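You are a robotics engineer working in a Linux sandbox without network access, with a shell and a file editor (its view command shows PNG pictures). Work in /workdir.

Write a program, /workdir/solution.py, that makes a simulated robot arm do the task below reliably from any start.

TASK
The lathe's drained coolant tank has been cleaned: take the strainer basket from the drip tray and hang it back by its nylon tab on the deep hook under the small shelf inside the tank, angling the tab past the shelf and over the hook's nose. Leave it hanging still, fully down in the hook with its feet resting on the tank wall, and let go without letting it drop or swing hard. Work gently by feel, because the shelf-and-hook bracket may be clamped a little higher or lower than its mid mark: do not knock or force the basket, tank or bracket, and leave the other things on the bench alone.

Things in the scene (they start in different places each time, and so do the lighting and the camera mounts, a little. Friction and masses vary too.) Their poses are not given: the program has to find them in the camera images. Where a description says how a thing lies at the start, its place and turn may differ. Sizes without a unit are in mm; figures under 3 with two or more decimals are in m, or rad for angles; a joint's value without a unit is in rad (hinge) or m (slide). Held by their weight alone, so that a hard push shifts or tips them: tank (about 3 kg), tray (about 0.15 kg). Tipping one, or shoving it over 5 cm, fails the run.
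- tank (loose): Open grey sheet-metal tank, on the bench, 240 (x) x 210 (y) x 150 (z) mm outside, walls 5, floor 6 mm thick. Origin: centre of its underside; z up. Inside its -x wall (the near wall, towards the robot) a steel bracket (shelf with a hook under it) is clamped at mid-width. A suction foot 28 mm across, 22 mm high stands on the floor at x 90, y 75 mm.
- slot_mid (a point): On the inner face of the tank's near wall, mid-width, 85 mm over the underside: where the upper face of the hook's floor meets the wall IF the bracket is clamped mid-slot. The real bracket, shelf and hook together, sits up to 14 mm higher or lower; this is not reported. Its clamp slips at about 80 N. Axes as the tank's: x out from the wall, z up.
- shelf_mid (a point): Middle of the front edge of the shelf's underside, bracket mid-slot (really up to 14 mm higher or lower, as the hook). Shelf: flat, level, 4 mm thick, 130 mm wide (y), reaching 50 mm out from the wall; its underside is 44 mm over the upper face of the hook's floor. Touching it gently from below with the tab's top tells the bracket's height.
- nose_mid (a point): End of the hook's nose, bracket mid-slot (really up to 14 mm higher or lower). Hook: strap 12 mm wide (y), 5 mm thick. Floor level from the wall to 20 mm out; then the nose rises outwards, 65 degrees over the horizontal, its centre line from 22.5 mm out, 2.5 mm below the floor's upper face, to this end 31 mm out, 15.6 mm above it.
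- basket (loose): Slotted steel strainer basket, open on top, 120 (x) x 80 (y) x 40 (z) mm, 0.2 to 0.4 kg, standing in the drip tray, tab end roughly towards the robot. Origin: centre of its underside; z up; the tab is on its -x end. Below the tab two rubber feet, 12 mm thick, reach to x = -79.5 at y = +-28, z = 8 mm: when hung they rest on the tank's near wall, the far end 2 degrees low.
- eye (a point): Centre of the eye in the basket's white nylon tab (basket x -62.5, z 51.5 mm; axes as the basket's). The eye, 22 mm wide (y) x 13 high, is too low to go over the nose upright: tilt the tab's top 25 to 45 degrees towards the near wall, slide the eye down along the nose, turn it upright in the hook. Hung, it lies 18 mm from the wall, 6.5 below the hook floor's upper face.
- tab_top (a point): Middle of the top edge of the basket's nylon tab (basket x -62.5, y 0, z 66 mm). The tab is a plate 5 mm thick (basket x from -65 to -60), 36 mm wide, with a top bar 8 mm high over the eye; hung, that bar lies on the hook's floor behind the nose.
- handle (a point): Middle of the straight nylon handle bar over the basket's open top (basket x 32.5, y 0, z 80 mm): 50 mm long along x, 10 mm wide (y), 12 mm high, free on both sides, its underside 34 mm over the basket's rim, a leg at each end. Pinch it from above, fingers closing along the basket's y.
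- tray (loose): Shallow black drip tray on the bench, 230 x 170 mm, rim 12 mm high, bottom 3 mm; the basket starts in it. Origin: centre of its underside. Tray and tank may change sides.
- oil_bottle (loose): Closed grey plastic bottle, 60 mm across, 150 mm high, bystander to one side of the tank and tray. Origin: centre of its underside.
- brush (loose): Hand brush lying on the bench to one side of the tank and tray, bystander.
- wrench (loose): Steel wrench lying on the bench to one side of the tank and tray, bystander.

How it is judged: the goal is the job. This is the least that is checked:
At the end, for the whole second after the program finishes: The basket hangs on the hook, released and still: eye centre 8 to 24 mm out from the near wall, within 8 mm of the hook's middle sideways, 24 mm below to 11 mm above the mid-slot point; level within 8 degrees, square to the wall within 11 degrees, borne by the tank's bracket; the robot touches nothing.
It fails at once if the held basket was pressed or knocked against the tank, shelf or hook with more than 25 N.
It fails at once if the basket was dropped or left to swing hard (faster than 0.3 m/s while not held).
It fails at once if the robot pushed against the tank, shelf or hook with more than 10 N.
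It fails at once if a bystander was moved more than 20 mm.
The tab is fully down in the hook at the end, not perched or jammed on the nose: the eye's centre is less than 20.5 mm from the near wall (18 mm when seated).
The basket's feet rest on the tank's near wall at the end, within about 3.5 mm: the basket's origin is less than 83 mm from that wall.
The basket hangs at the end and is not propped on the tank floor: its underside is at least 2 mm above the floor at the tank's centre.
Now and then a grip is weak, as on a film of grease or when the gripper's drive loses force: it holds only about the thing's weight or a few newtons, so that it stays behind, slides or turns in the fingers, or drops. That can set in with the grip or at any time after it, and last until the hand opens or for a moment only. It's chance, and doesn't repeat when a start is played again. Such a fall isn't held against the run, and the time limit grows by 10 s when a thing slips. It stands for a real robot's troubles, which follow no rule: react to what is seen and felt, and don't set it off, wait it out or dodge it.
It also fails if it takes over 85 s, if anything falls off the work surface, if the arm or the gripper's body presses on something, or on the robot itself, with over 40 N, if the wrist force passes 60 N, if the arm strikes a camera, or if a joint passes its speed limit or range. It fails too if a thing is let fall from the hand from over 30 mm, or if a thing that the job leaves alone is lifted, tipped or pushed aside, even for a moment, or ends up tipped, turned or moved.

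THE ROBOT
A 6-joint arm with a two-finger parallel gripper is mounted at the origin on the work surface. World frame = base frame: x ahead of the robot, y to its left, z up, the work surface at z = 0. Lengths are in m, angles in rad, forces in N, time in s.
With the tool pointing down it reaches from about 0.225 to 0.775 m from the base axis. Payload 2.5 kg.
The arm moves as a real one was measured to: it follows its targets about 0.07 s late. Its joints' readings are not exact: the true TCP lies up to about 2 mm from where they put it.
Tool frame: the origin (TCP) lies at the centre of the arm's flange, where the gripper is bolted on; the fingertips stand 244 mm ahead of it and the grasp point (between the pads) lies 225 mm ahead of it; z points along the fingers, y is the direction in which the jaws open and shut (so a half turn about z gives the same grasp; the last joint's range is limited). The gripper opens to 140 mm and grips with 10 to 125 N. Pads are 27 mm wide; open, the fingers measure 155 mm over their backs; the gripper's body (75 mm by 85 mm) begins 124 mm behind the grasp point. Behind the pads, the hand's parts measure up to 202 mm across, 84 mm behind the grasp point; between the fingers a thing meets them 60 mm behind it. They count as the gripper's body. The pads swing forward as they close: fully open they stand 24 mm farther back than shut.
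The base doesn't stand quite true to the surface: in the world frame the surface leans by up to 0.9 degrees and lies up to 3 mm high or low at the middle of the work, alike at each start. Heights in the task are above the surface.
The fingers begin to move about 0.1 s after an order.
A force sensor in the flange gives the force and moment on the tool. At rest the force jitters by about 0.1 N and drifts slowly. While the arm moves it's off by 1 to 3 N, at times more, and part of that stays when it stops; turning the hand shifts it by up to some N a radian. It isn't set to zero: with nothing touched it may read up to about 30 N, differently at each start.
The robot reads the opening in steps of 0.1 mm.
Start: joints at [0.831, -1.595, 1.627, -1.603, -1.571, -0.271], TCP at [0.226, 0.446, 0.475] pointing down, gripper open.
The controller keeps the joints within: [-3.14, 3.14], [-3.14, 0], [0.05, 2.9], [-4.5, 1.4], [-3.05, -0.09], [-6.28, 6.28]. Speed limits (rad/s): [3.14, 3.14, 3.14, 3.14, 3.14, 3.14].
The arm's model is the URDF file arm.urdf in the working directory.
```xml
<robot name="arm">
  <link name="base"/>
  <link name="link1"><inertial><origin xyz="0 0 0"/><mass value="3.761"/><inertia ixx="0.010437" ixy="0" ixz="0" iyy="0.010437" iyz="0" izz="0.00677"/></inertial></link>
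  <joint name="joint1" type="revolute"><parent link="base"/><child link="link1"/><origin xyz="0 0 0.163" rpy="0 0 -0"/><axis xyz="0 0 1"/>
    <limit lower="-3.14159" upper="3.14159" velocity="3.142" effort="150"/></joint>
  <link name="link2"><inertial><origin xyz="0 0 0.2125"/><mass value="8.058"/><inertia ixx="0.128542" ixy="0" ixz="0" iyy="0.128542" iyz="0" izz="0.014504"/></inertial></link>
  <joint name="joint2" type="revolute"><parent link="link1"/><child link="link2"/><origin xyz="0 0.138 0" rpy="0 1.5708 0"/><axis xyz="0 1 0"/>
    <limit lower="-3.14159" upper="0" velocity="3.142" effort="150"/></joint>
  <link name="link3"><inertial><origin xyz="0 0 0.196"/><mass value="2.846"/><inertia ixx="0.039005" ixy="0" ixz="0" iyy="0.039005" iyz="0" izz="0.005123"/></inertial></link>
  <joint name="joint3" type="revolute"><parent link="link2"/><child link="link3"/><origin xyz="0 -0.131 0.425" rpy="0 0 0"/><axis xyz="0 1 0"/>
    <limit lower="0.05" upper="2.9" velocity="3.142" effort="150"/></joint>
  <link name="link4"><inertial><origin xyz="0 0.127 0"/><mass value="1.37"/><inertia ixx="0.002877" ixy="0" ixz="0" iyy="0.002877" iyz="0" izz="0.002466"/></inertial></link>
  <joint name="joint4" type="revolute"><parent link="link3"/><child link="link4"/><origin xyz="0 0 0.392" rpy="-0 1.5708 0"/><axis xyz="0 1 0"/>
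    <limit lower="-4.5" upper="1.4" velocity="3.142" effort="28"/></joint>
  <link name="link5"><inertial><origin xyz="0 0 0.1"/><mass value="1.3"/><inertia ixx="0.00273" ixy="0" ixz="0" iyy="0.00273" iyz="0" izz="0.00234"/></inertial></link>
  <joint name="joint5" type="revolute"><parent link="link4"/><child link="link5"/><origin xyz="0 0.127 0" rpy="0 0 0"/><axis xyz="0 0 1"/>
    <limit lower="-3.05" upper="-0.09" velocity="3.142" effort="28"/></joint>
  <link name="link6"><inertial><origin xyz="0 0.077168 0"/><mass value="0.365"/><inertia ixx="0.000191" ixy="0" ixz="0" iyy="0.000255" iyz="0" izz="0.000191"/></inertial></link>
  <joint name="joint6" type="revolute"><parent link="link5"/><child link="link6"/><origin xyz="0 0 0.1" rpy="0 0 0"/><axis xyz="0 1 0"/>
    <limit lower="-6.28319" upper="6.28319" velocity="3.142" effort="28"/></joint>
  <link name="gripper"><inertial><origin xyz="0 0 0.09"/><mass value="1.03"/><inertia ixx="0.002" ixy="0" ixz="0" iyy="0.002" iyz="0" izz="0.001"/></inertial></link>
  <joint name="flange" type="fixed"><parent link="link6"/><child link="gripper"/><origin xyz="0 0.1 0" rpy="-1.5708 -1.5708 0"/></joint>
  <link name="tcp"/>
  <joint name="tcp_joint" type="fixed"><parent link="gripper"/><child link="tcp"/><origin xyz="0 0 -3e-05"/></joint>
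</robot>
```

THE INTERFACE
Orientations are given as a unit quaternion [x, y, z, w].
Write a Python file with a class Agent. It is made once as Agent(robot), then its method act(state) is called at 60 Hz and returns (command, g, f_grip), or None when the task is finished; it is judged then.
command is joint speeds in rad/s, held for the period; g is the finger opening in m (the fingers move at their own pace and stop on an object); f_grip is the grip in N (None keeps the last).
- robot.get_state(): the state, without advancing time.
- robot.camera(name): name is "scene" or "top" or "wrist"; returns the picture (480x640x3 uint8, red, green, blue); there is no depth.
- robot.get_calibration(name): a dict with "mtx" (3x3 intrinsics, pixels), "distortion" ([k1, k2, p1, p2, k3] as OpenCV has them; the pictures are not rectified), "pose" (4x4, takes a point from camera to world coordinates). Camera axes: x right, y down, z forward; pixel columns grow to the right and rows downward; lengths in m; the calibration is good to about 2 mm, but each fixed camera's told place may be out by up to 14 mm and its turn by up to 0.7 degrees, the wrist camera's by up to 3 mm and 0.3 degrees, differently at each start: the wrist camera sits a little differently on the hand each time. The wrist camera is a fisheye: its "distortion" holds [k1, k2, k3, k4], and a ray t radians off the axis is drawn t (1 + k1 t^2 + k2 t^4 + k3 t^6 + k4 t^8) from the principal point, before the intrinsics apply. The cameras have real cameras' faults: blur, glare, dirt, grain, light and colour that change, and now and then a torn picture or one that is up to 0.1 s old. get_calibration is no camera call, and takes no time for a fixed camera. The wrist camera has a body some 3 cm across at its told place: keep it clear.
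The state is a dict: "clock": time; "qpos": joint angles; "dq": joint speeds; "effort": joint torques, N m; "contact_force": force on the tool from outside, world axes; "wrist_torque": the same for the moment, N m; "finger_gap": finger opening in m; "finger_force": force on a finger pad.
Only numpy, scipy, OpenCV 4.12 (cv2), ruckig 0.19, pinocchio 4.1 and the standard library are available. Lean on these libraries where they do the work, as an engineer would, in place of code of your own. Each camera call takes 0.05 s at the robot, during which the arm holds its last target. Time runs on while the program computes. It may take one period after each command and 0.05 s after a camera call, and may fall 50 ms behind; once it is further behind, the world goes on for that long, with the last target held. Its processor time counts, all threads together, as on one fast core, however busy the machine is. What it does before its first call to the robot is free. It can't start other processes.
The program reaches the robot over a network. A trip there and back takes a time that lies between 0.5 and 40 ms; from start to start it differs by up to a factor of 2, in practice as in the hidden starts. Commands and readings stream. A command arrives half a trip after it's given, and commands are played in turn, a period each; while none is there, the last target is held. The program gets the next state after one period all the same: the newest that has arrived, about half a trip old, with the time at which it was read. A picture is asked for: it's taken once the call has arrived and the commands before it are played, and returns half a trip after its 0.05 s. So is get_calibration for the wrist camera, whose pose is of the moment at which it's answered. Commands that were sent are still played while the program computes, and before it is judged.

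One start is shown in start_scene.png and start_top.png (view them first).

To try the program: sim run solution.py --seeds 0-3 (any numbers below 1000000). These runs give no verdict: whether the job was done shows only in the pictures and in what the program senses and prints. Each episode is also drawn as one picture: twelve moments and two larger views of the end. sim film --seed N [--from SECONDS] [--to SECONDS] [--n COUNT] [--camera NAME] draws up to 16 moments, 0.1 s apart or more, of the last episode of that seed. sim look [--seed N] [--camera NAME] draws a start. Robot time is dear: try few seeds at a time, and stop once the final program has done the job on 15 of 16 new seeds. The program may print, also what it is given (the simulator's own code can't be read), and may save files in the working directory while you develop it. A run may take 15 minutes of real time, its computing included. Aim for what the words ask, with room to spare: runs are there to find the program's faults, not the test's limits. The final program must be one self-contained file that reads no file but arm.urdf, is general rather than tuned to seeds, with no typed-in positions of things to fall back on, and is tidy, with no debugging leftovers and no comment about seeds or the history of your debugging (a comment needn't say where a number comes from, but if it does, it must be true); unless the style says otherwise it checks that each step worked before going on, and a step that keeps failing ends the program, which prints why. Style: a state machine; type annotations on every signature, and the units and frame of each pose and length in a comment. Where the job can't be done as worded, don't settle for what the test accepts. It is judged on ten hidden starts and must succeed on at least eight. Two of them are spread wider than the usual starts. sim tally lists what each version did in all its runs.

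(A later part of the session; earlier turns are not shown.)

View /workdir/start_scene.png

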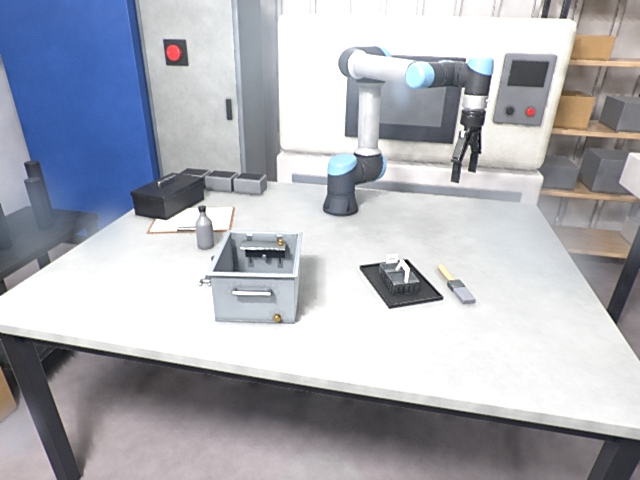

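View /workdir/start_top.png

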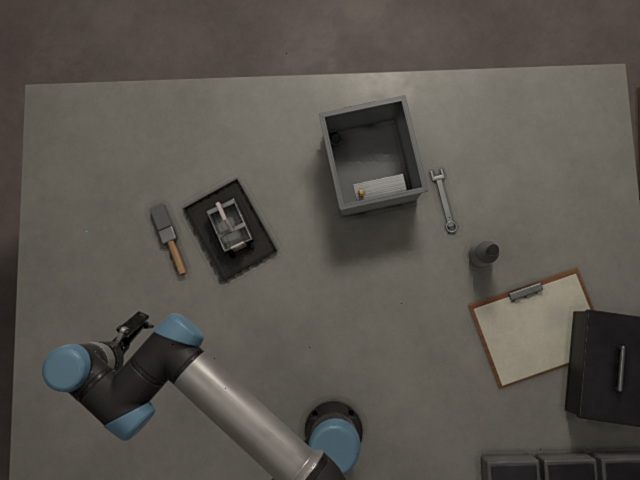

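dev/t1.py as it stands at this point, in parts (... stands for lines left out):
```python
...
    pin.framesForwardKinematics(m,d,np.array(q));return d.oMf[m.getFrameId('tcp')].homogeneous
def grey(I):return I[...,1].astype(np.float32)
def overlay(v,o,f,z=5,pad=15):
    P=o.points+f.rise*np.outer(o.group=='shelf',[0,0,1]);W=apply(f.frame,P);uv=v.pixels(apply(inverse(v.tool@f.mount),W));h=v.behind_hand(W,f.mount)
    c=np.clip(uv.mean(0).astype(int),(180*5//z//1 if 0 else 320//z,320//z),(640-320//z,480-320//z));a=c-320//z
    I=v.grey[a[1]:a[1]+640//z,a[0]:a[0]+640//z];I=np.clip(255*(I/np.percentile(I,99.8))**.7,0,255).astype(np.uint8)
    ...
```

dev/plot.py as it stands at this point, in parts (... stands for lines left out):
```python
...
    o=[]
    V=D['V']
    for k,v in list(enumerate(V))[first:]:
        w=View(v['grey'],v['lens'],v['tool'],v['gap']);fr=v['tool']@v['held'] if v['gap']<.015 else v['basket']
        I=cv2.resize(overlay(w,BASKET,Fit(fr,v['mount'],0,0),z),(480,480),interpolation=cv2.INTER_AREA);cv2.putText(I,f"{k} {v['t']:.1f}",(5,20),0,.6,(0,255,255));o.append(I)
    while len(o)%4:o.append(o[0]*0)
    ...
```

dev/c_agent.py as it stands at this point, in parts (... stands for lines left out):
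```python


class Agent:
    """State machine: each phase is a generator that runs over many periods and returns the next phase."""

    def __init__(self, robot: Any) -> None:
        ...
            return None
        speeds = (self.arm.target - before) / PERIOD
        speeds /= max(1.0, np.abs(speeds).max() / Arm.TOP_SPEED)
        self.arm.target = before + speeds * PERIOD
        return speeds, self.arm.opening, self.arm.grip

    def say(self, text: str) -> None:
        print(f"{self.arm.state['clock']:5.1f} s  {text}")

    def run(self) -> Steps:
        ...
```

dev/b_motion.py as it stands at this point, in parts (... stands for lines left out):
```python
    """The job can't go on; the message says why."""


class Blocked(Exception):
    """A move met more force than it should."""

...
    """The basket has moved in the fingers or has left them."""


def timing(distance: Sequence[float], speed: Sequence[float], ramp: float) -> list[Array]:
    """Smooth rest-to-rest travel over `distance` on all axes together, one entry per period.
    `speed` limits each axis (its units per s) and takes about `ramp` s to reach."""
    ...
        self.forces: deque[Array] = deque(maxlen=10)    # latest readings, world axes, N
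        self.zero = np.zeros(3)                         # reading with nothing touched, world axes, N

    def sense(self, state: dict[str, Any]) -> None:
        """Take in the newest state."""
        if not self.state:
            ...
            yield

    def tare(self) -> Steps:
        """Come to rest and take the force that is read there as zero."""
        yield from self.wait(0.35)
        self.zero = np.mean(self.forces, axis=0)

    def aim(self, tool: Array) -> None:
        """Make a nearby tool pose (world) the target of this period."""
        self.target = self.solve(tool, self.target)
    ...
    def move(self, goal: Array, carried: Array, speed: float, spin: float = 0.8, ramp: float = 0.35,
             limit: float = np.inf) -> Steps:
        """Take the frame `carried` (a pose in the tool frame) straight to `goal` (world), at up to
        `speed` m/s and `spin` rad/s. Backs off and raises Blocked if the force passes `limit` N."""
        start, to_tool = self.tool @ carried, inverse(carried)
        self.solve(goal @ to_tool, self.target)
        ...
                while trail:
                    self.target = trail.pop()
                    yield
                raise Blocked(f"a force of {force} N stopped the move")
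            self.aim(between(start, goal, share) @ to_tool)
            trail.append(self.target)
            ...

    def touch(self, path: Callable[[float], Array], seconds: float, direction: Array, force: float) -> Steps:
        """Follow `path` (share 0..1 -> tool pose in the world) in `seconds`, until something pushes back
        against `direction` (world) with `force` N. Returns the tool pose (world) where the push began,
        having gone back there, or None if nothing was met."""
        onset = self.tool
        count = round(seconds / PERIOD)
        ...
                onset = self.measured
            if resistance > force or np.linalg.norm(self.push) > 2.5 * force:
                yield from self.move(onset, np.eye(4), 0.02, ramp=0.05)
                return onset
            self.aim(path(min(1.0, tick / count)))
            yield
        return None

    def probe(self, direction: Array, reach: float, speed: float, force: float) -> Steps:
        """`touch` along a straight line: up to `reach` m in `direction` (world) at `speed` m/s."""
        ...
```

```bash
cd /workdir; python - <<'E'
import re
s=open('dev/a_vision.py').read()
s=s.replace('''PINCH = np.array([28, 0, 80]) * MM              # where the handle is pinched, basket frame''','''FEET = np.array([-79.5, 0, 2]) * MM             # lower edge of the feet's ends, basket frame
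HEEL = np.array([60, 0, 0]) * MM                # lower edge of the far end, basket frame
HANDLE = np.array([32.5, 0, 80]) * MM           # middle of the handle bar, basket frame''')
s=s.replace('''    gap: float = 0.0            # finger opening, m
''','''    gap: float = 0.0            # finger opening, m
    hook: Array | None = None   # hook frame in the world, if the shelf may hide what is looked for
''')
s=s.replace('''    def behind_hand(self, points: Array, mount: Array) -> Array:
        """Which of the world points (m) the hand may hide; `mount` is the camera in the tool frame."""''','''    def hidden(self, points: Array, mount: Array) -> Array:
        """Which world points (m) the hand or shelf may hide; `mount` is the camera in the tool frame."""''')
s=s.replace('''(np.abs(y) > inner)
        return hidden''','''(np.abs(y) > inner)
        if self.hook is not None:
            eye = apply(inverse(self.hook) @ self.tool, eye)
            rays = apply(inverse(self.hook), points) - eye
            for face in (SHELF_UNDER, SHELF_TOP):
                share = (face - eye[2]) / np.minimum(rays[:, 2], -1e-6)
                x, y, _ = (eye + share[:, None] * rays).T
                hidden |= (share < 1) & (x > -15 * MM) & (x < SHELF_REACH + 3 * MM) & (np.abs(y) < 68 * MM)
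        return hidden''')
s=s.replace('behind_hand','hidden')
s=s.replace("    share: float    # share of the visible outline points that lie on an edge","    quality: float  # share of the visible outline points that lie on an edge; faint edges count less")
s=s.replace("state.share = float(np.mean((np.abs(misses(state)) < 1.0) & (weight > 0)))","state.quality = float(np.mean((np.abs(misses(state)) < 0.8) * np.minimum(1, 2 * weight)))")
open('dev/a_vision.py','w').write(s)
s=open('dev/t1.py').read().replace('behind_hand','hidden').replace('f.share','f.quality').replace('PINCH','HANDLE');open('dev/t1.py','w').write(s)
s=open('dev/plot.py').read().replace("v['gap']);fr","v['gap'],v['hook']);fr");open('dev/plot.py','w').write(s)
E
cat > dev/c_agent.py <<'E'

# --------------------------------------------------------------------------------------- the job

UP = np.array([0.0, 0.0, 1.0])                       # world
HAND_DOWN = np.diag([-1.0, 1.0, -1.0, 1.0])          # tool axes in a level thing's frame: camera to its -x
GRIP = pose(HANDLE) @ HAND_DOWN @ pose(-GRASP_POINT)  # tool pose in the basket frame
OPENING = 32 * MM           # fingers around the handle
GRIP_FORCE = 100.0          # N
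PIVOT_FORCE = 12.0          # N, a grip that lets the handle turn
TOUCH_FORCE = 3.0           # N
GUARD_FORCE = 6.0           # N, where nothing should be touched
VIEW_HEIGHT = 440 * MM      # tool over the bench, with the fingertips well above the tank
VIEW_REACH = 780 * MM       # from the base axis, as far as the tool goes at that height
CARRY_HEIGHT = 250 * MM     # eye over the bench; the basket clears the tank even if it turns in the fingers
CARRY_TILT = 12 * DEG
THREAD_TILT = 42 * DEG
ENTRY = 75 * MM             # hook frame x of the eye while the basket passes the shelf
GOOD_FIT = 0.6              # least quality of a fit that is believed
TRIES = 4                   # times that a phase may be entered

# The eye's way onto the hook, in the middle of the free room. Rows: hook frame x, z (m), tilt (rad).
THREAD_PATH = np.array([(37.0, 25.0, 42), (29.3, 12.0, 42), (24.5, 2.0, 42), (23.0, 0.3, 38), (21.3, -0.8, 30),
                        (19.5, -1.8, 20), (17.2, -2.8, 10), (16.5, -3.5, 6)]) * [MM, MM, DEG]
HUNG = np.array([17.8, -6.5, -1.5]) * [MM, MM, DEG]


class Phase(Enum):
    SURVEY = auto()
    MEASURE_TANK = auto()
    FIND_BASKET = auto()
    GRASP = auto()
    LIFT = auto()
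    ENTER = auto()
    FEEL_SHELF = auto()
    THREAD = auto()
    SEAT = auto()
    RELEASE = auto()
    INSPECT = auto()
    RECOVER = auto()
    EASE_DOWN = auto()
    SET_DOWN = auto()
    WITHDRAW = auto()
    DONE = auto()


class Agent:
    """State machine: each phase is a generator that runs over many periods and returns the next phase."""

    def __init__(self, robot: Any) -> None:
        self.robot = robot
        self.arm = Arm()
        self.lens: dict[str, Array] = {}    # the wrist camera's calibration
        self.mount = np.eye(4)              # wrist camera in the tool frame
        self.tank = np.eye(4)               # tank in the world
        self.tray = np.eye(4)               # tray in the world
        self.hook = np.eye(4)               # hook frame in the world
        self.felt = False                   # whether `hook` has been corrected by touch
        self.basket = np.eye(4)             # basket in the world, where last seen or left out of the hand
        self.held = inverse(GRIP)           # basket in the tool frame
        self.holding = False
        self.drift = np.zeros(3)            # change of the force reading with tilt, world axes, N/rad
        self.steps = self.run()

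    def act(self, state: dict[str, Any]) -> tuple[Array, float, float] | None:
        """One control period: joint speeds (rad/s), finger opening (m) and grip (N), or None at the end."""
        self.arm.sense(state)
        before = self.arm.target
        try:
            next(self.steps)
        except StopIteration:
            return None
        speeds = (self.arm.target - before) / PERIOD
        speeds /= max(1.0, np.abs(speeds).max() / Arm.TOP_SPEED)
        self.arm.target = before + speeds * PERIOD
        return speeds, self.arm.opening, self.arm.grip

    def say(self, text: str) -> None:
        print(f"{self.arm.state['clock']:5.1f} s  {text}")

    def run(self) -> Steps:
        """Go from phase to phase until the job is done or can't be done."""
        phase, trouble = Phase.SURVEY, "none"
        entered: Counter[Phase] = Counter()
        try:
            while phase is not Phase.DONE:
                entered[phase] += 1
                if entered[phase] > TRIES:
                    raise Failure(f"tried {TRIES} times; last trouble: {trouble}")
                self.say(phase.name)
                try:
                    phase = yield from self.watched(phase)
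                except Setback as setback:
                    trouble = str(setback)
                    self.say(trouble)
                    phase = setback.resume or (Phase.RECOVER if self.holding else Phase.WITHDRAW)
        except Failure as failure:
            self.say(f"giving up in {phase.name}: {failure}")

    def watched(self, phase: Phase) -> Steps:
        """Run a phase, and break it off if the fingers lose the basket or their force."""
        steps = getattr(self, phase.name.lower())()
        needs_force = phase in (Phase.LIFT, Phase.ENTER, Phase.FEEL_SHELF, Phase.THREAD, Phase.SEAT)
        while True:
            if self.holding and self.arm.state["finger_gap"] < 2.5 * MM:
                self.basket, self.holding = self.in_hand(), False
                raise Setback("the basket has left the fingers")
            if needs_force and self.arm.state["finger_force"] < 0.25 * GRIP_FORCE:
                raise Setback("the grip has lost its force")
            try:
                next(steps)
            except StopIteration as end:
                return end.value
            yield

    # Where things are.

    def in_hand(self) -> Array:
        """Pose of the held basket in the world."""
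        return self.arm.tool @ self.held

    def in_hook(self, basket: Array, point: Array) -> Array:
        """A point (basket frame, m) in the hook frame, for the basket's pose in the world."""
        return apply(inverse(self.hook) @ basket, point)

    def station(self, basket: Array) -> Array:
        """The eye's x and z in the hook frame (m) and the tilt (rad), for the basket's pose in the world."""
        return np.append(self.in_hook(basket, EYE)[[0, 2]], tilt_of(inverse(self.hook) @ basket))

    def basket_at(self, x: float, z: float, tilt: float) -> Array:
        """World pose of the basket with its eye at (x, 0, z) in the hook frame (m), tilted by `tilt` (rad)."""
        return self.hook @ pose([x, 0, z], tilt=tilt) @ pose(-EYE)

    def over_tank(self, basket: Array) -> bool:
        """Whether the basket (world pose) is in or above the tank."""
        return bool((np.abs(apply(inverse(self.tank), basket[:3, 3])[:2]) < TANK_INSIDE).all())

    def hooked(self, basket: Array) -> bool:
        """Whether the hook goes through the eye of the basket (world pose)."""
        x, y, z = self.in_hook(basket, EYE)
        return bool(abs(y) < 10 * MM and -13 * MM < z < 15 * MM and 0 < x < 29 * MM + 0.47 * max(z, 0))

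    def seated(self, basket: Array) -> bool:
        """Whether the basket (world pose) is fully down in the hook with its feet on the wall."""
        local = inverse(self.hook) @ basket
        x, y, z = apply(local, EYE)
        return bool(self.hooked(basket) and x < 20 * MM and abs(y) < 6 * MM and z < -2.5 * MM
                    and local[0, 3] < 82.3 * MM and np.linalg.norm(pin.log3(local[:3, :3])) < 6 * DEG)

    # Seeing.

    def picture(self, camera: str) -> Array:
        """The green channel, averaged over two pictures against grain."""
        return np.mean([self.robot.camera(camera)[..., 1] for _ in range(2)], axis=0, dtype=np.float32)

    def look(self) -> Steps:
        """Come to rest for longer than a picture can be stale, and return a wrist view."""
        yield from self.arm.wait(0.3)
        return View(self.picture("wrist"), self.lens, self.arm.tool, self.arm.state["finger_gap"], self.hook)

    def look_from(self, place: Array, ahead: float) -> Steps:
        """Take a view from high up, the hand turned as `place` (world pose) and `ahead` m along its x."""
        tool = pose([*place[:2, 3], VIEW_HEIGHT], yaw_of(place)) @ pose([ahead, 0, 0]) @ HAND_DOWN
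        tool[:2, 3] *= min(1.0, VIEW_REACH / np.linalg.norm(tool[:2, 3]))
        tip = pose(GRASP_POINT)
        yield from self.arm.move(tool @ tip, tip, 0.45, spin=1.6)
        return (yield from self.look())

    def fit_basket(self, views: Sequence[View], guesses: Sequence[Array], spread: Array, reach: float = 4) -> Fit:
        """The best fit of the basket from its poses `guesses` (world), out by up to `reach` pixels."""
        fits = [fit(views, BASKET, Fit(guess, self.mount, 0.0, 0.0), spread, (reach, 3, 2), HANDLE)
                for guess in guesses]
        return max(fits, key=lambda seen: seen.quality)

    def check_grip(self) -> Steps:
        """Raise a Setback unless the basket is seen where it was gripped."""
        view = yield from self.look()
        seen = self.fit_basket([view], [self.in_hand()], spread_of((1, 0.3, 1), (0.3, 5, 0.3)), 5)
        change = inverse(self.in_hand()) @ seen.frame
        self.say(f"DBG grip: tilt {tilt_of(change)/DEG:.1f} eye {np.round((apply(change, EYE)-EYE)/MM,1)} q {seen.quality:.2f}")
        if seen.quality < GOOD_FIT or np.linalg.norm(apply(change, EYE) - EYE) > 3 * MM:
            raise Setback("the basket has moved in the fingers")

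    def measure_grip(self) -> Steps:
        """Find the basket between the fingers after it has turned or slid, and update `held`."""
        view = yield from self.look()
        gripped = self.arm.tool @ inverse(GRIP)
        guesses = [gripped @ turned(HANDLE, tilt * DEG - tilt_of(gripped)) for tilt in range(-15, 56, 7)]
        seen = self.fit_basket([view], [self.in_hand(), *guesses], spread_of((5, 0.5, 8), (0.5, 6, 0.5)), 6)
        self.say(f"DBG measured grip: tilt {tilt_of(inverse(gripped)@seen.frame)/DEG:.1f} handle {np.round((apply(inverse(gripped)@seen.frame, HANDLE)-HANDLE)/MM,1)} q {seen.quality:.2f} station {np.round(self.station(seen.frame)/[MM,MM,DEG],1)}")
        if seen.quality < GOOD_FIT:
            raise Setback("the basket can't be made out between the fingers")
        self.held = inverse(view.tool) @ seen.frame

    # Moving the basket.

    def carry(self, basket: Array, speed: float, limit: float = GUARD_FORCE) -> Steps:
        """Take the basket to a pose in the world, its eye on a straight line at up to `speed` m/s."""
        yield from self.arm.move(basket @ pose(EYE), self.held @ pose(EYE), speed, spin=0.6, limit=limit)

    def follow(self, stations: Sequence[Array]) -> Steps:
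        """Lead the basket through `stations` (see `station`), slowing down and giving way where it
        touches. Returns whether it got through."""
        arm = self.arm
        yield from arm.tare()
        path = np.vstack([self.station(self.in_hand()), *stations])
        legs = np.diff(path, axis=0)
        lasts = np.maximum(np.hypot(legs[:, 0], legs[:, 1]) / (10 * MM), np.abs(legs[:, 2]) / (16 * DEG))
        times = np.append(0, np.cumsum(lasts + PERIOD))
        zero, to_tool = arm.zero, inverse(self.held)
        sideways = inverse(self.basket_at(*path[0])) @ self.in_hand()  # kept as it is, basket frame
        time, rate, give = 0.0, 0.0, np.zeros(3)                       # s along the path; its rate; world, m
        for _ in range(round((times[-1] + 4) / PERIOD)):
            x, z, tilt = (np.interp(time, times, column) for column in path.T)
            arm.zero = zero + self.drift * (tilt - path[0, 2])
            force = np.linalg.norm(arm.push)
            if force > 2 * GUARD_FORCE or np.linalg.norm(give) > 6 * MM:
                break
            give += arm.push * (1 - TOUCH_FORCE / max(force, TOUCH_FORCE)) * 0.8 * MM * PERIOD
            arm.aim(pose(give) @ self.basket_at(x, z, tilt) @ sideways @ to_tool)
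            yield
            if time >= times[-1]:
                self.say(f"DBG give {np.round(give/MM,1)}")
                return True
            rate = min(rate + 4 * PERIOD, np.clip((7 - force) / 4, 0, 1), 0.15 + 3 * (times[-1] - time))
            time += rate * PERIOD
        return False

    def path_down(self) -> Array:
        """The rest of the threading path, from the height at which the eye is."""
        z = self.station(self.in_hand())[1]
        if z < THREAD_PATH[-3, 1]:
            return THREAD_PATH[-1:]
        here = [np.interp(-z, -THREAD_PATH[:, 1], column) for column in THREAD_PATH.T]
        return np.vstack([here, THREAD_PATH[THREAD_PATH[:, 1] < z]])

    def unthread(self, reason: str) -> Steps:
        """Go back up the threading path and raise a Setback, so as to feel for the shelf anew."""
        yield from self.check_grip()
        z = self.station(self.in_hand())[1]
        if not (yield from self.follow(THREAD_PATH[THREAD_PATH[:, 1] > min(z, THREAD_PATH[1, 1])][::-1])):
            raise Setback(f"{reason}, and the tab is stuck")
        raise Setback(reason, Phase.FEEL_SHELF)

    def open_hand(self) -> Steps:
        """Let the basket go by degrees."""
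        self.basket, self.holding = self.in_hand(), False
        for grip in np.linspace(self.arm.grip, PIVOT_FORCE, 15):
            self.arm.grip = grip
            yield
        for opening in np.linspace(6 * MM, OPENING, 40):
            self.arm.opening = opening
            yield

    # The phases of an untroubled run.

    def survey(self) -> Steps:
        """Find tank and tray roughly with the top camera."""
        self.lens = self.robot.get_calibration("wrist")
        self.mount = inverse(self.arm.measured) @ self.lens["pose"]
        self.arm.opening = OPENING
        yield from self.arm.wait(0.1)
        view = View(self.picture("top"), self.robot.get_calibration("top"))
        middle, half = np.array([0.55, 0, 0]), (0.27, 0.48)  # the bench within the arm's reach, world, m
        camera, yaws = view.lens["pose"], np.arange(-60, 61, 3) * DEG
        self.tank, tank_score = search(view, camera, TANK_COARSE, middle, half, yaws, 4 * MM, 0.025)
        self.tray, tray_score = search(view, camera, TRAY_COARSE, middle, half, yaws, 4 * MM, 0.08)
        self.say(f"DBG scores {tank_score:.2f} {tray_score:.2f}")
        if min(tank_score, tray_score) < 0.4 or self.over_tank(self.tray):
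            raise Setback("the top camera doesn't show both tank and tray", Phase.SURVEY)
        self.basket = self.tray @ pose(UP * TRAY_FLOOR)
        return Phase.MEASURE_TANK

    def measure_tank(self) -> Steps:
        """Fit the tank and the shelf's height. Turning the hand between views shows how the camera sits."""
        views = []
        for turn in (55 * DEG, 0.0, -55 * DEG):
            yield from self.arm.swing(self.tank @ pose([-20 * MM, 0, VIEW_HEIGHT], turn) @ HAND_DOWN)
            views.append(replace((yield from self.look()), hook=None))
        rough, _ = search(views[1], views[1].tool @ self.mount, TANK_COARSE, self.tank[:3, 3], (0.07, 0.07),
                          yaw_of(self.tank) + np.arange(-9, 10, 1.5) * DEG, 3 * MM, 0.025)
        spread = spread_of((8, 8, 4), (0.7, 0.7, 3), mount=(2, 0.2), rise=10)
        fits = [fit(views, TANK, Fit(rough, self.mount, rise, 0.0), spread, (8, 5, 3, 2, 2),
                    SLOT_MID + [SHELF_REACH, 0, SHELF_TOP]) for rise in (-9 * MM, 0.0, 9 * MM)]
        seen = max(fits, key=lambda each: each.quality)
        self.say(f"DBG tank {_:.2f} q {[round(f.quality,2) for f in fits]} rise {seen.rise/MM:.1f} mount {np.round((seen.mount-self.mount)[:3,3]/MM,1)} z {seen.frame[2,3]/MM:.1f} normal {np.round(seen.frame[:2,2]/DEG,2)}")
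        if seen.quality < 0.4 or abs(seen.rise) > 20 * MM:
            self.tank = rough
            raise Setback("the tank's edges don't fit", Phase.MEASURE_TANK)
        self.tank, self.mount = seen.frame, seen.mount
        self.hook = self.tank @ pose(SLOT_MID + UP * seen.rise)
        return Phase.FIND_BASKET

    def find_basket(self) -> Steps:
        """Look for the basket where it was last, then in the tank and in the tray."""
        for place in (self.basket, self.tank, self.tray):
            in_tank = self.over_tank(place)
            view = yield from self.look_from(self.tank if in_tank else place, 50 * MM)
            floor = self.tank[2, 3] + (TANK_FLOOR if in_tank else TRAY_FLOOR)
            rough, score = search(view, view.tool @ self.mount, BASKET_COARSE, np.append(place[:2, 3], floor),
                                  (0.12, 0.12), np.arange(-180, 180, 4) * DEG, 2 * MM, 0.08)
            seen = self.fit_basket([view], [rough], spread_of((8, 8, 3), (1, 1, 3)))
            self.say(f"DBG basket {score:.2f} {seen.quality:.2f}")
            if in_tank or seen.quality < 0.85:
                guesses = [rough @ nudge(np.array([0, 0, 8 * MM, roll, pitch, 0]))
                           for roll in (-0.2, 0, 0.2) for pitch in (-0.2, 0, 0.2)]
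                if in_tank:
                    guesses += [self.basket_at(x, z, tilt * DEG) for tilt in (-12, -2, 8)
                                for x, z, _ in (HUNG, *THREAD_PATH[1:3])]
                askew = self.fit_basket([view], guesses, spread_of((8, 8, 8), (6, 6, 4)), 6)
                self.say(f"DBG askew {askew.quality:.2f}")
                seen = askew if askew.quality > seen.quality + 0.05 else seen
            if seen.quality > GOOD_FIT:
                self.basket = seen.frame
                return Phase.INSPECT if self.hooked(self.basket) else Phase.GRASP
        raise Setback("no upright basket is to be seen", Phase.FIND_BASKET)

    def grasp(self) -> Steps:
        """Close in on the handle, looking twice on the way, pinch it, and see how it lies in the hand."""
        arm = self.arm
        lean = 1 if self.basket[2, 2] > np.cos(3 * DEG) else 4  # degrees by which the guess may be out
        yield from arm.move(pose(UP * (VIEW_HEIGHT - (self.basket @ GRIP)[2, 3])) @ self.basket @ GRIP,
                            np.eye(4), 0.25, spin=1.6)
        views = [(yield from self.look())]
        yield from arm.tare()
        yield from arm.move(self.basket @ pose(UP * 35 * MM) @ GRIP, np.eye(4), 0.1, limit=GUARD_FORCE)
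        views.append((yield from self.look()))
        seen = self.fit_basket(views, [self.basket], spread_of((4, 4, 4), (lean, lean, 2)))
        self.say(f"DBG basket {seen.quality:.2f} moved {np.round((seen.frame-self.basket)[:3,3]/MM,1)} z {seen.frame[2,3]/MM:.1f} normal {np.round(seen.frame[:2,2]/DEG,2)}")
        if seen.quality < GOOD_FIT:
            raise Setback("the basket isn't where it seemed to be")
        self.basket = seen.frame
        yield from arm.tare()
        yield from arm.move(self.basket @ GRIP, np.eye(4), 0.05, limit=GUARD_FORCE)
        arm.grip = GRIP_FORCE
        for opening in np.linspace(OPENING, 0, 40):
            arm.opening = opening
            yield
        yield from arm.wait(0.1)
        view = yield from self.look()
        seen = self.fit_basket([view], [self.basket], spread_of((2, 2, 0.7), (0.4, 0.3, 1.5)))
        c = GRIP @ inverse(view.tool) @ seen.frame
        self.say(f"DBG held {seen.quality:.2f} {np.round((apply(c,HANDLE)-HANDLE)/MM,1)} {np.round(pin.log3(c[:3,:3])/DEG,2)} gap {arm.state['finger_gap']/MM:.1f} push {np.round(arm.push,1)}")
        if seen.quality < GOOD_FIT or not 3 * MM < view.gap < 13 * MM or arm.state["finger_force"] < GRIP_FORCE / 2:
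            raise Setback("the fingers have no firm hold of the handle")
        self.held, self.holding = inverse(view.tool) @ seen.frame, True
        return Phase.THREAD if self.hooked(seen.frame) else Phase.LIFT

    def lift(self) -> Steps:
        """Lift a little and see that the basket comes along; then take it up, clear of the shelf."""
        arm = self.arm
        if self.over_tank(self.in_hand()):
            yield from arm.shift(UP * 3 * MM, 0.02, limit=2 * GUARD_FORCE)
            corners = np.array([(x, y, 0) for x in (FEET[0], HEEL[0]) for y in (-40 * MM, 40 * MM)])
            under = SHELF_REACH + 8 * MM - self.in_hook(self.in_hand(), corners)[:, 0].min()
            yield from arm.shift(self.hook[:3, 0] * max(under, 0), 0.04, limit=2 * GUARD_FORCE)
        yield from arm.shift(UP * 15 * MM, 0.05, limit=2 * GUARD_FORCE)
        yield from self.check_grip()
        yield from arm.tare()
        eye = apply(self.in_hand(), EYE)
        top = pose([*eye[:2], CARRY_HEIGHT], yaw_of(self.in_hand()), CARRY_TILT) @ pose(-EYE)
        yield from self.carry(top, 0.1 if self.over_tank(top) else 0.25, limit=10)
        yield from self.check_grip()
        return Phase.ENTER

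    def enter(self) -> Steps:
        """Carry the basket over the tank and lower it past the shelf, tilting it on the way."""
        arm = self.arm
        yield from self.carry(self.basket_at(ENTRY, CARRY_HEIGHT - self.hook[2, 3], CARRY_TILT), 0.3, limit=np.inf)
        yield from self.check_grip()
        yield from arm.tare()
        before = arm.zero
        yield from self.carry(self.basket_at(ENTRY, 85 * MM, THREAD_TILT), 0.12, limit=12)
        yield from self.check_grip()
        yield from arm.tare()
        self.drift = (arm.zero - before) / (THREAD_TILT - CARRY_TILT)
        yield from self.carry(self.basket_at(ENTRY, THREAD_PATH[0, 1], THREAD_TILT), 0.06)
        yield from self.check_grip()
        return Phase.THREAD if self.felt else Phase.FEEL_SHELF

    def feel_shelf(self) -> Steps:
        """Touch the shelf's underside and then its front edge with the tab, and correct `hook` by that."""
        arm = self.arm
        out, up = self.hook[:3, 0], self.hook[:3, 2]
        inner, outer = apply(pose(tilt=THREAD_TILT), np.array([TAB_INNER, TAB_OUTER]) - EYE)  # from the eye, m
        low, front = SHELF_UNDER - inner[2] - 7 * MM, SHELF_REACH - outer[0] + 5 * MM         # of the eye, m
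        yield from arm.tare()
        yield from self.carry(self.basket_at(SHELF_REACH, low, THREAD_TILT), 0.04)
        yield from arm.tare()
        touched = yield from arm.probe(up, 14 * MM, 5 * MM, TOUCH_FORCE)
        higher = self.in_hook(self.in_hand(), TAB_INNER)[2] - SHELF_UNDER
        yield from arm.shift(-up * 4 * MM, 0.03)
        yield from self.carry(self.basket_at(front, low + higher + 3 * MM, THREAD_TILT), 0.04)
        edge = (SHELF_UNDER + SHELF_TOP) / 2 + higher - outer[2]
        yield from self.carry(self.basket_at(front, edge, THREAD_TILT), 0.04)
        yield from self.check_grip()
        farther = np.inf
        if touched:
            yield from arm.tare()
            if (yield from arm.probe(-out, 10 * MM, 5 * MM, TOUCH_FORCE)):
                farther = self.in_hook(self.in_hand(), TAB_OUTER)[0] - SHELF_REACH
            yield from self.carry(self.basket_at(front + 2 * MM, edge, THREAD_TILT), 0.04)
            yield from self.check_grip()
        yield from self.carry(self.basket_at(front + 2 * MM, low + higher, THREAD_TILT), 0.04)
        self.say(f"DBG felt dx {farther/MM:.1f} dz {higher/MM:.1f}")
        if max(abs(higher), abs(farther)) > 5.5 * MM:
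            raise Setback("the shelf isn't felt where it was seen", Phase.FEEL_SHELF)
        self.hook, self.felt = self.hook @ pose([farther, 0, higher]), True
        return Phase.THREAD

    def thread(self) -> Steps:
        """Slide the eye down along the nose and turn it nearly upright in the hook."""
        if not self.hooked(self.in_hand()):
            yield from self.arm.tare()
            yield from self.carry(self.basket_at(*THREAD_PATH[0]), 0.05)
            yield from self.check_grip()
        if not (yield from self.follow(self.path_down())):
            yield from self.unthread("the eye jams on the nose")
        yield from self.check_grip()
        return Phase.SEAT

    def seat(self) -> Steps:
        """Feel the hook's floor and the nose's root, then lower the far end until the feet meet the wall."""
        arm = self.arm
        out, up = self.hook[:3, 0], self.hook[:3, 2]
        for direction, part in ((-up, "floor"), (out, "nose")):
            yield from arm.tare()
            if not (yield from arm.probe(direction, 7 * MM, 3.5 * MM, TOUCH_FORCE)):
                yield from self.unthread(f"the hook's {part} isn't felt")
            self.say(f"DBG {part} {np.round(self.station(self.in_hand())/[MM,MM,DEG],1)}")
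            yield from arm.shift(-direction * 0.7 * MM, 0.01)
        yield from self.check_grip()
        yield from arm.tare()
        start, to_tool, bar = self.in_hand(), inverse(self.held), EYE + UP * 6.5 * MM
        touched = yield from arm.touch(lambda share: start @ turned(bar, -11 * DEG * share) @ to_tool,
                                       3.0, -up, TOUCH_FORCE)
        self.say(f"DBG wall {np.round(self.station(self.in_hand())/[MM,MM,DEG],1)} {touched}")
        yield from self.check_grip()
        if not (touched and abs(self.station(self.in_hand())[2] - HUNG[2]) < 3 * DEG):
            raise Setback("the feet don't meet the wall where they should", Phase.EASE_DOWN)
        return Phase.RELEASE

    def release(self) -> Steps:
        """Let go and draw the fingers up off the handle."""
        yield from self.open_hand()
        yield from self.arm.tare()
        yield from self.arm.shift(UP * 45 * MM, 0.06, limit=GUARD_FORCE)
        return Phase.INSPECT

    def inspect(self) -> Steps:
        """See from two sides that the basket hangs as it should; if not, take it again."""
        yield from self.arm.shift(UP * max(0.0, VIEW_HEIGHT - self.arm.tool[2, 3]), 0.2)
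        views = []
        for ahead in (20 * MM, 70 * MM):
            views.append((yield from self.look_from(self.tank, ahead)))
        seen = self.fit_basket(views, [self.basket, self.basket_at(*HUNG)], spread_of((3, 3, 2), (2, 2, 2)))
        local = inverse(self.hook) @ seen.frame
        self.say(f"DBG final q {seen.quality:.2f} eye {np.round(apply(local, EYE)/MM,1)} origin {local[0,3]/MM:.1f} rot {np.round(pin.log3(local[:3,:3])/DEG,1)}")
        if seen.quality < GOOD_FIT:
            raise Setback("the basket isn't seen on the hook", Phase.FIND_BASKET)
        self.basket = seen.frame
        if not self.seated(self.basket):
            raise Setback("the basket doesn't hang as it should", Phase.GRASP)
        self.say("the basket hangs in the hook")
        return Phase.DONE

    # The phases after a setback.

    def recover(self) -> Steps:
        """The basket is still between the fingers, but not to be trusted there: get it onto a support."""
        yield from self.measure_grip()
        return Phase.EASE_DOWN if self.hooked(self.in_hand()) else Phase.SET_DOWN

    def ease_down(self) -> Steps:
        """Lead a basket that is already on the hook to its hanging pose, however it turns in the fingers."""
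        low = self.station(self.in_hand())[1] < THREAD_PATH[-3, 1]
        yield from self.follow([HUNG] if low else [*self.path_down(), HUNG])
        yield from self.measure_grip()
        if not self.hooked(self.in_hand()):
            raise Setback("the basket has come off the hook", Phase.SET_DOWN)
        if abs(self.station(self.in_hand())[2] - HUNG[2]) > 3 * DEG:
            raise Setback("the basket hasn't settled in the hook", Phase.EASE_DOWN)
        return Phase.RELEASE

    def set_down(self) -> Steps:
        """Stand the basket on the tank's floor, or back where it was taken, so as to grip it anew."""
        arm = self.arm
        yield from arm.tare()
        rest = self.basket
        if not self.over_tank(self.in_hand()) and self.over_tank(rest):
            rest = self.tray @ pose(UP * (self.tank[2, 3] + TRAY_FLOOR))
        if self.in_hand()[2, 3] > rest[2, 3] + 45 * MM or self.over_tank(self.in_hand()) != self.over_tank(rest):
            if self.over_tank(self.in_hand()):
                rest = self.tank @ pose([30 * MM, 0, TANK_FLOOR])
                x, z, tilt = self.station(self.in_hand())
                yield from self.carry(self.basket_at(ENTRY, z, tilt), 0.05)
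                yield from self.carry(self.basket_at(ENTRY, rest[2, 3] + 70 * MM - self.hook[2, 3], tilt), 0.08)
            else:
                above = self.touchdown(rest)
                yield from self.carry(pose(UP * (self.in_hand() - above)[2, 3]) @ above, 0.2, limit=10)
                yield from self.carry(pose(UP * 20 * MM) @ above, 0.15, limit=10)
            yield from self.measure_grip()
        yield from self.roll_down(rest)
        yield from self.open_hand()
        return Phase.WITHDRAW

    def touchdown(self, rest: Array) -> Array:
        """World pose in which the basket, tilted as it is, has its lower end where it lies at `rest`."""
        tilt = tilt_of(self.in_hand()) - tilt_of(rest)
        return rest @ turned(FEET if tilt > 0 else HEEL, tilt)

    def roll_down(self, rest: Array) -> Steps:
        """Put the basket's lower end down and swing the handle about it until the basket stands at `rest`
        (world pose). The hand keeps its turn, so the handle turns between the pads."""
        arm = self.arm
        yield from arm.tare()
        yield from self.carry(pose(UP * 3 * MM) @ self.touchdown(rest), 0.04, limit=GUARD_FORCE)
        tilt = tilt_of(self.in_hand()) - tilt_of(rest)
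        start, handle = arm.tool, apply(self.in_hand(), HANDLE)
        ticks = round((0.4 + abs(tilt) / (18 * DEG)) / PERIOD)
        for share in np.linspace(0, 1, ticks):
            basket = pose(UP * 3 * MM * (1 - share)) @ rest @ turned(FEET if tilt > 0 else HEEL, tilt * (1 - share))
            if np.linalg.norm(arm.push) > GUARD_FORCE:
                arm.grip = PIVOT_FORCE
            if np.linalg.norm(arm.push) > 2.5 * GUARD_FORCE:
                break
            arm.aim(pose(apply(basket, HANDLE) - handle) @ start)
            yield
        self.held = inverse(arm.tool) @ rest

    def withdraw(self) -> Steps:
        """Open the hand and take it straight up, to look for the basket again."""
        self.arm.opening = OPENING
        yield from self.arm.wait(0.3)
        yield from self.arm.tare()
        climb = VIEW_HEIGHT - GRASP_POINT[2] - apply(self.arm.tool, GRASP_POINT)[2]
        yield from self.arm.shift(UP * max(climb, 0.0), 0.12, limit=10)
        return Phase.FIND_BASKET
E
python - <<'E'
s=open('/workdir/dev/b_motion.py').read()
a=s.index('class Blocked');b=s.index('def timing')
s=s[:a]+'''class Setback(Exception):
    """A step didn't work, and the message says how. `resume` names the phase to go on with, if known."""

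    def __init__(self, reason: str, resume: Phase | None = None) -> None:
        super().__init__(reason)
        self.resume = resume


'''+s[b:]
s=s.replace('raises Blocked','raises a Setback').replace('raise Blocked','raise Setback')
s=s.replace('''Returns the tool pose (world) where the push began,
        having gone back there, or None if nothing was met."""''','''Returns whether something did; if so, the
        tool has gone back to where the push began."""''').replace('return onset','return True').replace('        return None\n','        return False\n')
s=s.replace('''        """Come to rest and take the force that is read there as zero."""
        yield from self.wait(0.35)
''','''        """Come to rest and take the force that is read there as zero."""
        yield
        while self.still < 0.33:
            yield
''').replace('''    def sense(self''','''        self.still = 0.0                                # time for which the target has stood, s

    def sense(self''').replace("N\n\n        self.still","N\n        self.still")
open('/workdir/dev/b_motion.py','w').write(s)
s=open('/workdir/dev/c_agent.py').read()
s=s.replace('''        self.arm.target = before + speeds * PERIOD
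''','''        self.arm.target = before + speeds * PERIOD
        self.arm.still = 0.0 if speeds.any() else self.arm.still + PERIOD
''')
open('/workdir/dev/c_agent.py','w').write(s)
s=open('/workdir/dev/a_vision.py').read()
s=s.replace('import deque','import Counter, deque').replace('import dataclass','import dataclass, replace')
s=s.replace('''def nudge(''','''def turned(point: Array, tilt: float) -> Array:
    """Pose that raises the +x end by `tilt` (rad) while `point` (m) stays in its place."""
    return pose(point, tilt=tilt) @ pose(-point)


def nudge(''')
open('/workdir/dev/a_vision.py','w').write(s)
E
sh dev/build.sh; sim run dev/logged.py --seeds 2-5
```

```text
seed 2: ran (74.03 s, 0.89 s of it while the program computed)
  peaks (forces smoothed over 0.04 s; joint_speed as a share of its limit): {'wrist_N': 11.39, 'joint_speed': 0.76}
  printed:
      0.0 s  SURVEY
      0.1 s  DBG scores 0.85 0.87
      0.1 s  MEASURE_TANK
      5.0 s  DBG tank 0.62 q [0.95, 0.95, 0.95] rise -5.8 mount [ 1.7 -0.9 -0.2] z -1.2 normal [0.38 0.69]
      5.0 s  FIND_BASKET
      7.0 s  DBG basket 0.82 0.98
      7.0 s  GRASP
      9.4 s  DBG basket 0.93 moved [-0.3 -0.1  0.5] z 8.4 normal [0.44 1.07]
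     11.7 s  DBG held 0.95 [-0.   0.2 -0.2] [-0.05 -0.   -0.05] gap 9.4 push [ 0.  -0.   1.7]
     11.7 s  the fingers have no firm hold of the handle
     11.7 s  WITHDRAW
     13.4 s  FIND_BASKET
     14.0 s  DBG basket 0.78 0.99
     14.0 s  GRASP
     16.5 s  DBG basket 0.93 moved [-0.5 -0.4  0.2] z 8.1 normal [0.41 1.09]
     18.8 s  DBG held 0.96 [ 0.1  0.2 -0.2] [-0.05 -0.   -0.06] gap 5.6 push [-1.6  0.7  4.5]
     18.8 s  LIFT
     19.7 s  DBG grip: tilt 0.2 eye [ 0.1  0.  -0.5] q 0.97
     21.1 s  DBG grip: tilt 0.6 eye [ 0.3  0.  -2.2] q 0.80
     21.1 s  ENTER
     23.5 s  DBG grip: tilt 1.6 eye [ 0.5 -0.5 -3.7] q 0.61
     23.5 s  the basket has moved in the fingers
     23.5 s  RECOVER
     23.9 s  DBG measured grip: tilt 1.9 handle [-0.9  0.3 -9.4] q 0.94 station [ 77.6 159.4  13.9]
     23.9 s  SET_DOWN
     27.2 s  DBG measured grip: tilt 1.5 handle [-0.6  0.3 -8.2] q 0.92 station [74.6 -2.1 13.5]
     30.2 s  WITHDRAW
     31.8 s  FIND_BASKET
     32.5 s  DBG basket 0.67 0.95
     32.5 s  DBG askew 0.95
     32.5 s  GRASP
     35.3 s  DBG basket 0.87 moved [-0.1 -0.3 -0. ] z 3.2 normal [0.61 0.81]
     37.6 s  DBG held 0.91 [-0.2 -0.   0.1] [-0.12 -0.   -0.03] gap 5.8 push [-0.6  0.3  3.2]
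     37.6 s  LIFT
     39.0 s  DBG grip: tilt 0.5 eye [ 0.2  0.1 -0.5] q 0.91
     41.6 s  DBG grip: tilt 0.9 eye [ 0.2  0.4 -2.2] q 0.85
     41.6 s  ENTER
     42.3 s  DBG grip: tilt 0.9 eye [ 0.2  0.4 -2.2] q 0.86
     43.9 s  DBG grip: tilt -0.6 eye [0.3 0.1 1.1] q 0.73
     45.7 s  DBG grip: tilt -0.5 eye [0.3 0.1 1. ] q 0.80
     45.7 s  FEEL_SHELF
     51.2 s  DBG grip: tilt -0.6 eye [0.4 0.1 1.1] q 0.76
     53.3 s  DBG grip: tilt -0.5 eye [0.4 0.1 0.9] q 0.78
     54.0 s  DBG felt dx 0.4 dz 0.8
     54.0 s  THREAD
     55.6 s  DBG grip: tilt -0.1 eye [0.2 0.1 0.6] q 0.71
     61.3 s  DBG give [0. 0. 0.]
     61.6 s  DBG grip: tilt 0.0 eye [ 0.1  0.2 -0.2] q 0.79
     61.6 s  SEAT
     63.0 s  DBG floor [16.3 -7.2  6. ]
     64.9 s  DBG nose [19.2 -6.9  5.9]
     65.4 s  DBG grip: tilt -0.3 eye [-0.1  0.2  0.2] q 0.87
     68.2 s  DBG wall [17.6 -7.  -2.3] True
     68.5 s  DBG grip: tilt 0.4 eye [ 0.3  0.2 -0.7] q 0.93
     68.5 s  RELEASE
     70.5 s  INSPECT
     72.5 s  DBG final q 0.89 eye [18.5 -0.5 -7.1] origin 79.4 rot [0.1 1.7 0.2]
     72.5 s  the basket hangs in the hook
    log data/run_1799218263656847569.pkl
seed 3: ran (54.97 s, 0.38 s of it while the program computed)
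  peaks (forces smoothed over 0.04 s; joint_speed as a share of its limit): {'wrist_N': 6.63, 'joint_speed': 0.76}
  printed:
      0.0 s  SURVEY
      0.1 s  DBG scores 0.78 0.87
      0.1 s  MEASURE_TANK
      5.3 s  DBG tank 0.54 q [0.88, 0.89, 0.89] rise 9.8 mount [ 0.  -0.3  1.2] z 4.5 normal [0.34 0.62]
      5.3 s  FIND_BASKET
      7.0 s  DBG basket 0.86 0.94
      7.0 s  GRASP
      9.6 s  DBG basket 0.90 moved [-0.1 -0.2 -1. ] z 4.1 normal [0.23 1.17]
     11.9 s  DBG held 0.92 [-0.4  0.5 -0.3] [-0.06 -0.03  0.16] gap 9.7 push [-0.  -0.3  0.4]
     11.9 s  the fingers have no firm hold of the handle
     11.9 s  WITHDRAW
     13.6 s  FIND_BASKET
     14.2 s  DBG basket 0.84 0.98
     14.2 s  GRASP
     16.8 s  DBG basket 0.92 moved [-0.3 -0.1 -1. ] z 4.4 normal [0.34 1.29]
     19.0 s  DBG held 0.93 [-0.5  0.6 -0.5] [-0.02 -0.06  0.21] gap 5.5 push [-0.7 -0.   4.2]
     19.0 s  LIFT
     19.9 s  DBG grip: tilt 0.4 eye [ 0.1 -0.1 -1.1] q 0.94
     21.5 s  DBG grip: tilt 0.6 eye [ 0.2 -0.  -1.8] q 0.75
     21.5 s  ENTER
     23.4 s  DBG grip: tilt 0.2 eye [ 0.3 -0.1 -1.2] q 0.85
     25.1 s  DBG grip: tilt -0.5 eye [ 0.1 -0.2 -0.1] q 0.93
     26.9 s  DBG grip: tilt -0.4 eye [ 0.3 -0.2 -0.3] q 0.91
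     26.9 s  FEEL_SHELF
     32.4 s  DBG grip: tilt -0.6 eye [ 0.3 -0.2 -0.1] q 0.91
     34.7 s  DBG grip: tilt -0.6 eye [ 0.2 -0.2 -0.1] q 0.91
     35.4 s  DBG felt dx -0.5 dz 1.2
     35.4 s  THREAD
     37.1 s  DBG grip: tilt 0.5 eye [ 0.  -0.2 -1.3] q 0.98
     42.7 s  DBG give [0. 0. 0.]
     43.0 s  DBG grip: tilt -0.3 eye [-0.2 -0.1  0.5] q 0.67
     43.0 s  SEAT
     44.0 s  DBG floor [16.4 -5.5  6. ]
     46.1 s  DBG nose [20.3 -5.2  5.9]
     46.7 s  DBG grip: tilt -0.4 eye [-0.2 -0.1  0.5] q 0.70
     49.3 s  DBG wall [18.8 -5.3 -1.5] True
     49.6 s  DBG grip: tilt 0.0 eye [-0.  -0.1 -0.2] q 0.77
     49.6 s  RELEASE
     51.6 s  INSPECT
     53.6 s  DBG final q 0.94 eye [19.3 -0.7 -7. ] origin 80.8 rot [-0.1  1.1  0.3]
     53.6 s  the basket hangs in the hook
    log data/run_1799218263656098839.pkl
seed 4: ran (46.84 s, 0.42 s of it while the program computed)
  peaks (forces smoothed over 0.04 s; joint_speed as a share of its limit): {'wrist_N': 6.57, 'joint_speed': 0.76}
  printed:
      0.0 s  SURVEY
      0.1 s  DBG scores 0.86 0.90
      0.1 s  MEASURE_TANK
      5.1 s  DBG tank 0.59 q [0.88, 0.88, 0.88] rise -2.7 mount [-0.5 -0.2 -0.1] z -1.1 normal [0.62 0.52]
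      5.1 s  FIND_BASKET
      6.7 s  DBG basket 0.83 0.95
      6.7 s  GRASP
      9.2 s  DBG basket 0.96 moved [-0.1 -0.1 -0.3] z 5.1 normal [-0.02  0.83]
     11.5 s  DBG held 0.99 [-0.1 -0.  -0.5] [-0.02  0.01  0.23] gap 5.8 push [-1.3  0.6  4.3]
     11.5 s  LIFT
     12.4 s  DBG grip: tilt -0.1 eye [ 0.  -0.  -0.4] q 0.99
     13.9 s  DBG grip: tilt -0.2 eye [ 0.1 -0.  -0.2] q 0.99
     13.9 s  ENTER
     15.5 s  DBG grip: tilt -0.1 eye [ 0.2 -0.  -0.3] q 0.98
     17.2 s  DBG grip: tilt -0.6 eye [ 0.5 -0.   0.3] q 0.91
     19.0 s  DBG grip: tilt -0.2 eye [ 0.7 -0.  -0.1] q 0.84
     19.0 s  FEEL_SHELF
     24.7 s  DBG grip: tilt -0.5 eye [ 0.7 -0.   0.2] q 0.88
     26.7 s  DBG grip: tilt -0.5 eye [ 0.7 -0.   0.3] q 0.88
     27.5 s  DBG felt dx 0.9 dz 2.1
     27.5 s  THREAD
     29.1 s  DBG grip: tilt 0.7 eye [ 0.3 -0.2 -1.3] q 0.88
     34.7 s  DBG give [0. 0. 0.]
     35.0 s  DBG grip: tilt 0.4 eye [ 0.2  0.  -0.8] q 0.88
     35.0 s  SEAT
     36.4 s  DBG floor [16.4 -7.1  6. ]
     38.0 s  DBG nose [18.4 -6.7  5.9]
     38.6 s  DBG grip: tilt 0.3 eye [ 0.1  0.  -0.8] q 0.88
     41.1 s  DBG wall [16.9 -6.8 -1.3] True
     41.4 s  DBG grip: tilt 0.4 eye [ 0.1  0.  -0.9] q 0.94
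     41.4 s  RELEASE
     43.4 s  INSPECT
     45.4 s  DBG final q 0.99 eye [17.7 -0.7 -7.5] origin 79.4 rot [-0.4  0.8 -0. ]
     45.4 s  the basket hangs in the hook
    log data/run_1799218263656047069.pkl
seed 5: ran (64.2 s, 0.51 s of it while the program computed)
  peaks (forces smoothed over 0.04 s; joint_speed as a share of its limit): {'wrist_N': 9.34, 'joint_speed': 0.76}
  printed:
      0.0 s  SURVEY
      0.1 s  DBG scores 0.83 0.86
      0.1 s  MEASURE_TANK
      5.3 s  DBG tank 0.57 q [0.88, 0.88, 0.88] rise 4.3 mount [-1.9 -0.8  0.7] z 2.5 normal [0.29 0.65]
      5.3 s  FIND_BASKET
      6.8 s  DBG basket 0.88 0.95
      6.8 s  GRASP
      9.3 s  DBG basket 0.93 moved [-0.3 -0.3 -1.6] z 2.3 normal [0.14 1.47]
     11.6 s  DBG held 0.99 [-0.4  0.4 -0.3] [-0.05 -0.   -0.06] gap 9.4 push [ 0.  -0.1  0.8]
     11.6 s  the fingers have no firm hold of the handle
     11.6 s  WITHDRAW
     13.4 s  FIND_BASKET
     14.0 s  DBG basket 0.89 0.99
     14.0 s  GRASP
     16.5 s  DBG basket 0.93 moved [-0.3 -0.2 -1.6] z 2.4 normal [0.07 1.42]
     18.8 s  DBG held 0.99 [-0.3  0.4 -0.5] [-0.04 -0.02 -0.  ] gap 5.7 push [-1.4  0.1  3.7]
     18.8 s  LIFT
     19.7 s  DBG grip: tilt 4.0 eye [ 1.4  0.  -8.5] q 0.87
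     19.7 s  the basket has moved in the fingers
     19.7 s  RECOVER
     20.1 s  DBG measured grip: tilt 2.7 handle [-0.5  0.3 -7.3] q 1.00 station [ -5.2 -31.8   3.1]
     20.1 s  SET_DOWN
     22.2 s  WITHDRAW
     23.8 s  FIND_BASKET
     24.4 s  DBG basket 0.89 0.98
     24.4 s  GRASP
     27.0 s  DBG basket 0.95 moved [-0.3 -0.3 -2. ] z 2.5 normal [0.01 1.54]
     29.2 s  DBG held 0.99 [-0.3  0.4 -0.5] [-0.   -0.02 -0.01] gap 5.7 push [-1.1 -0.3  3.4]
     29.2 s  LIFT
     30.2 s  DBG grip: tilt 0.1 eye [ 0.1 -0.1 -0.6] q 0.99
     31.7 s  DBG grip: tilt 0.3 eye [ 0.1 -0.  -0.8] q 0.88
     31.7 s  ENTER
     33.5 s  DBG grip: tilt 0.2 eye [ 0.2  0.1 -0.7] q 0.93
     35.1 s  DBG grip: tilt 0.0 eye [ 0.2  0.1 -0.3] q 0.88
     36.9 s  DBG grip: tilt -0.6 eye [0.3 0.1 0.6] q 0.89
     36.9 s  FEEL_SHELF
     42.4 s  DBG grip: tilt -0.6 eye [0.3 0.  0.5] q 0.91
     44.3 s  DBG grip: tilt -0.6 eye [0.3 0.  0.5] q 0.91
     45.0 s  DBG felt dx 1.1 dz 0.4
     45.0 s  THREAD
     46.6 s  DBG grip: tilt 0.4 eye [ 0.1  0.2 -0.9] q 0.92
     52.3 s  DBG give [0. 0. 0.]
     52.6 s  DBG grip: tilt -0.0 eye [-0.1  0.1 -0.3] q 0.91
     52.6 s  SEAT
     53.7 s  DBG floor [16.3 -6.2  6. ]
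     55.4 s  DBG nose [18.6 -5.9  5.9]
     55.9 s  DBG grip: tilt -0.1 eye [-0.1  0.1 -0.1] q 0.92
     58.5 s  DBG wall [17.  -6.1 -1.4] True
     58.8 s  DBG grip: tilt 0.1 eye [-0.  -0.  -0.4] q 0.89
     58.8 s  RELEASE
     60.8 s  INSPECT
     62.7 s  DBG final q 0.89 eye [17.8  0.2 -6.7] origin 79.2 rot [-0.1  1.2 -0.1]
     62.7 s  the basket hangs in the hook
    log data/run_1799218263658437501.pkl
seed 2 drawn, picture: /workdir/pics/film_9_2.png
seed 3 drawn, picture: /workdir/pics/film_9_3.png
seed 4 drawn, picture: /workdir/pics/film_9_4.png
seed 5 drawn, picture: /workdir/pics/film_9_5.png
4 run
```

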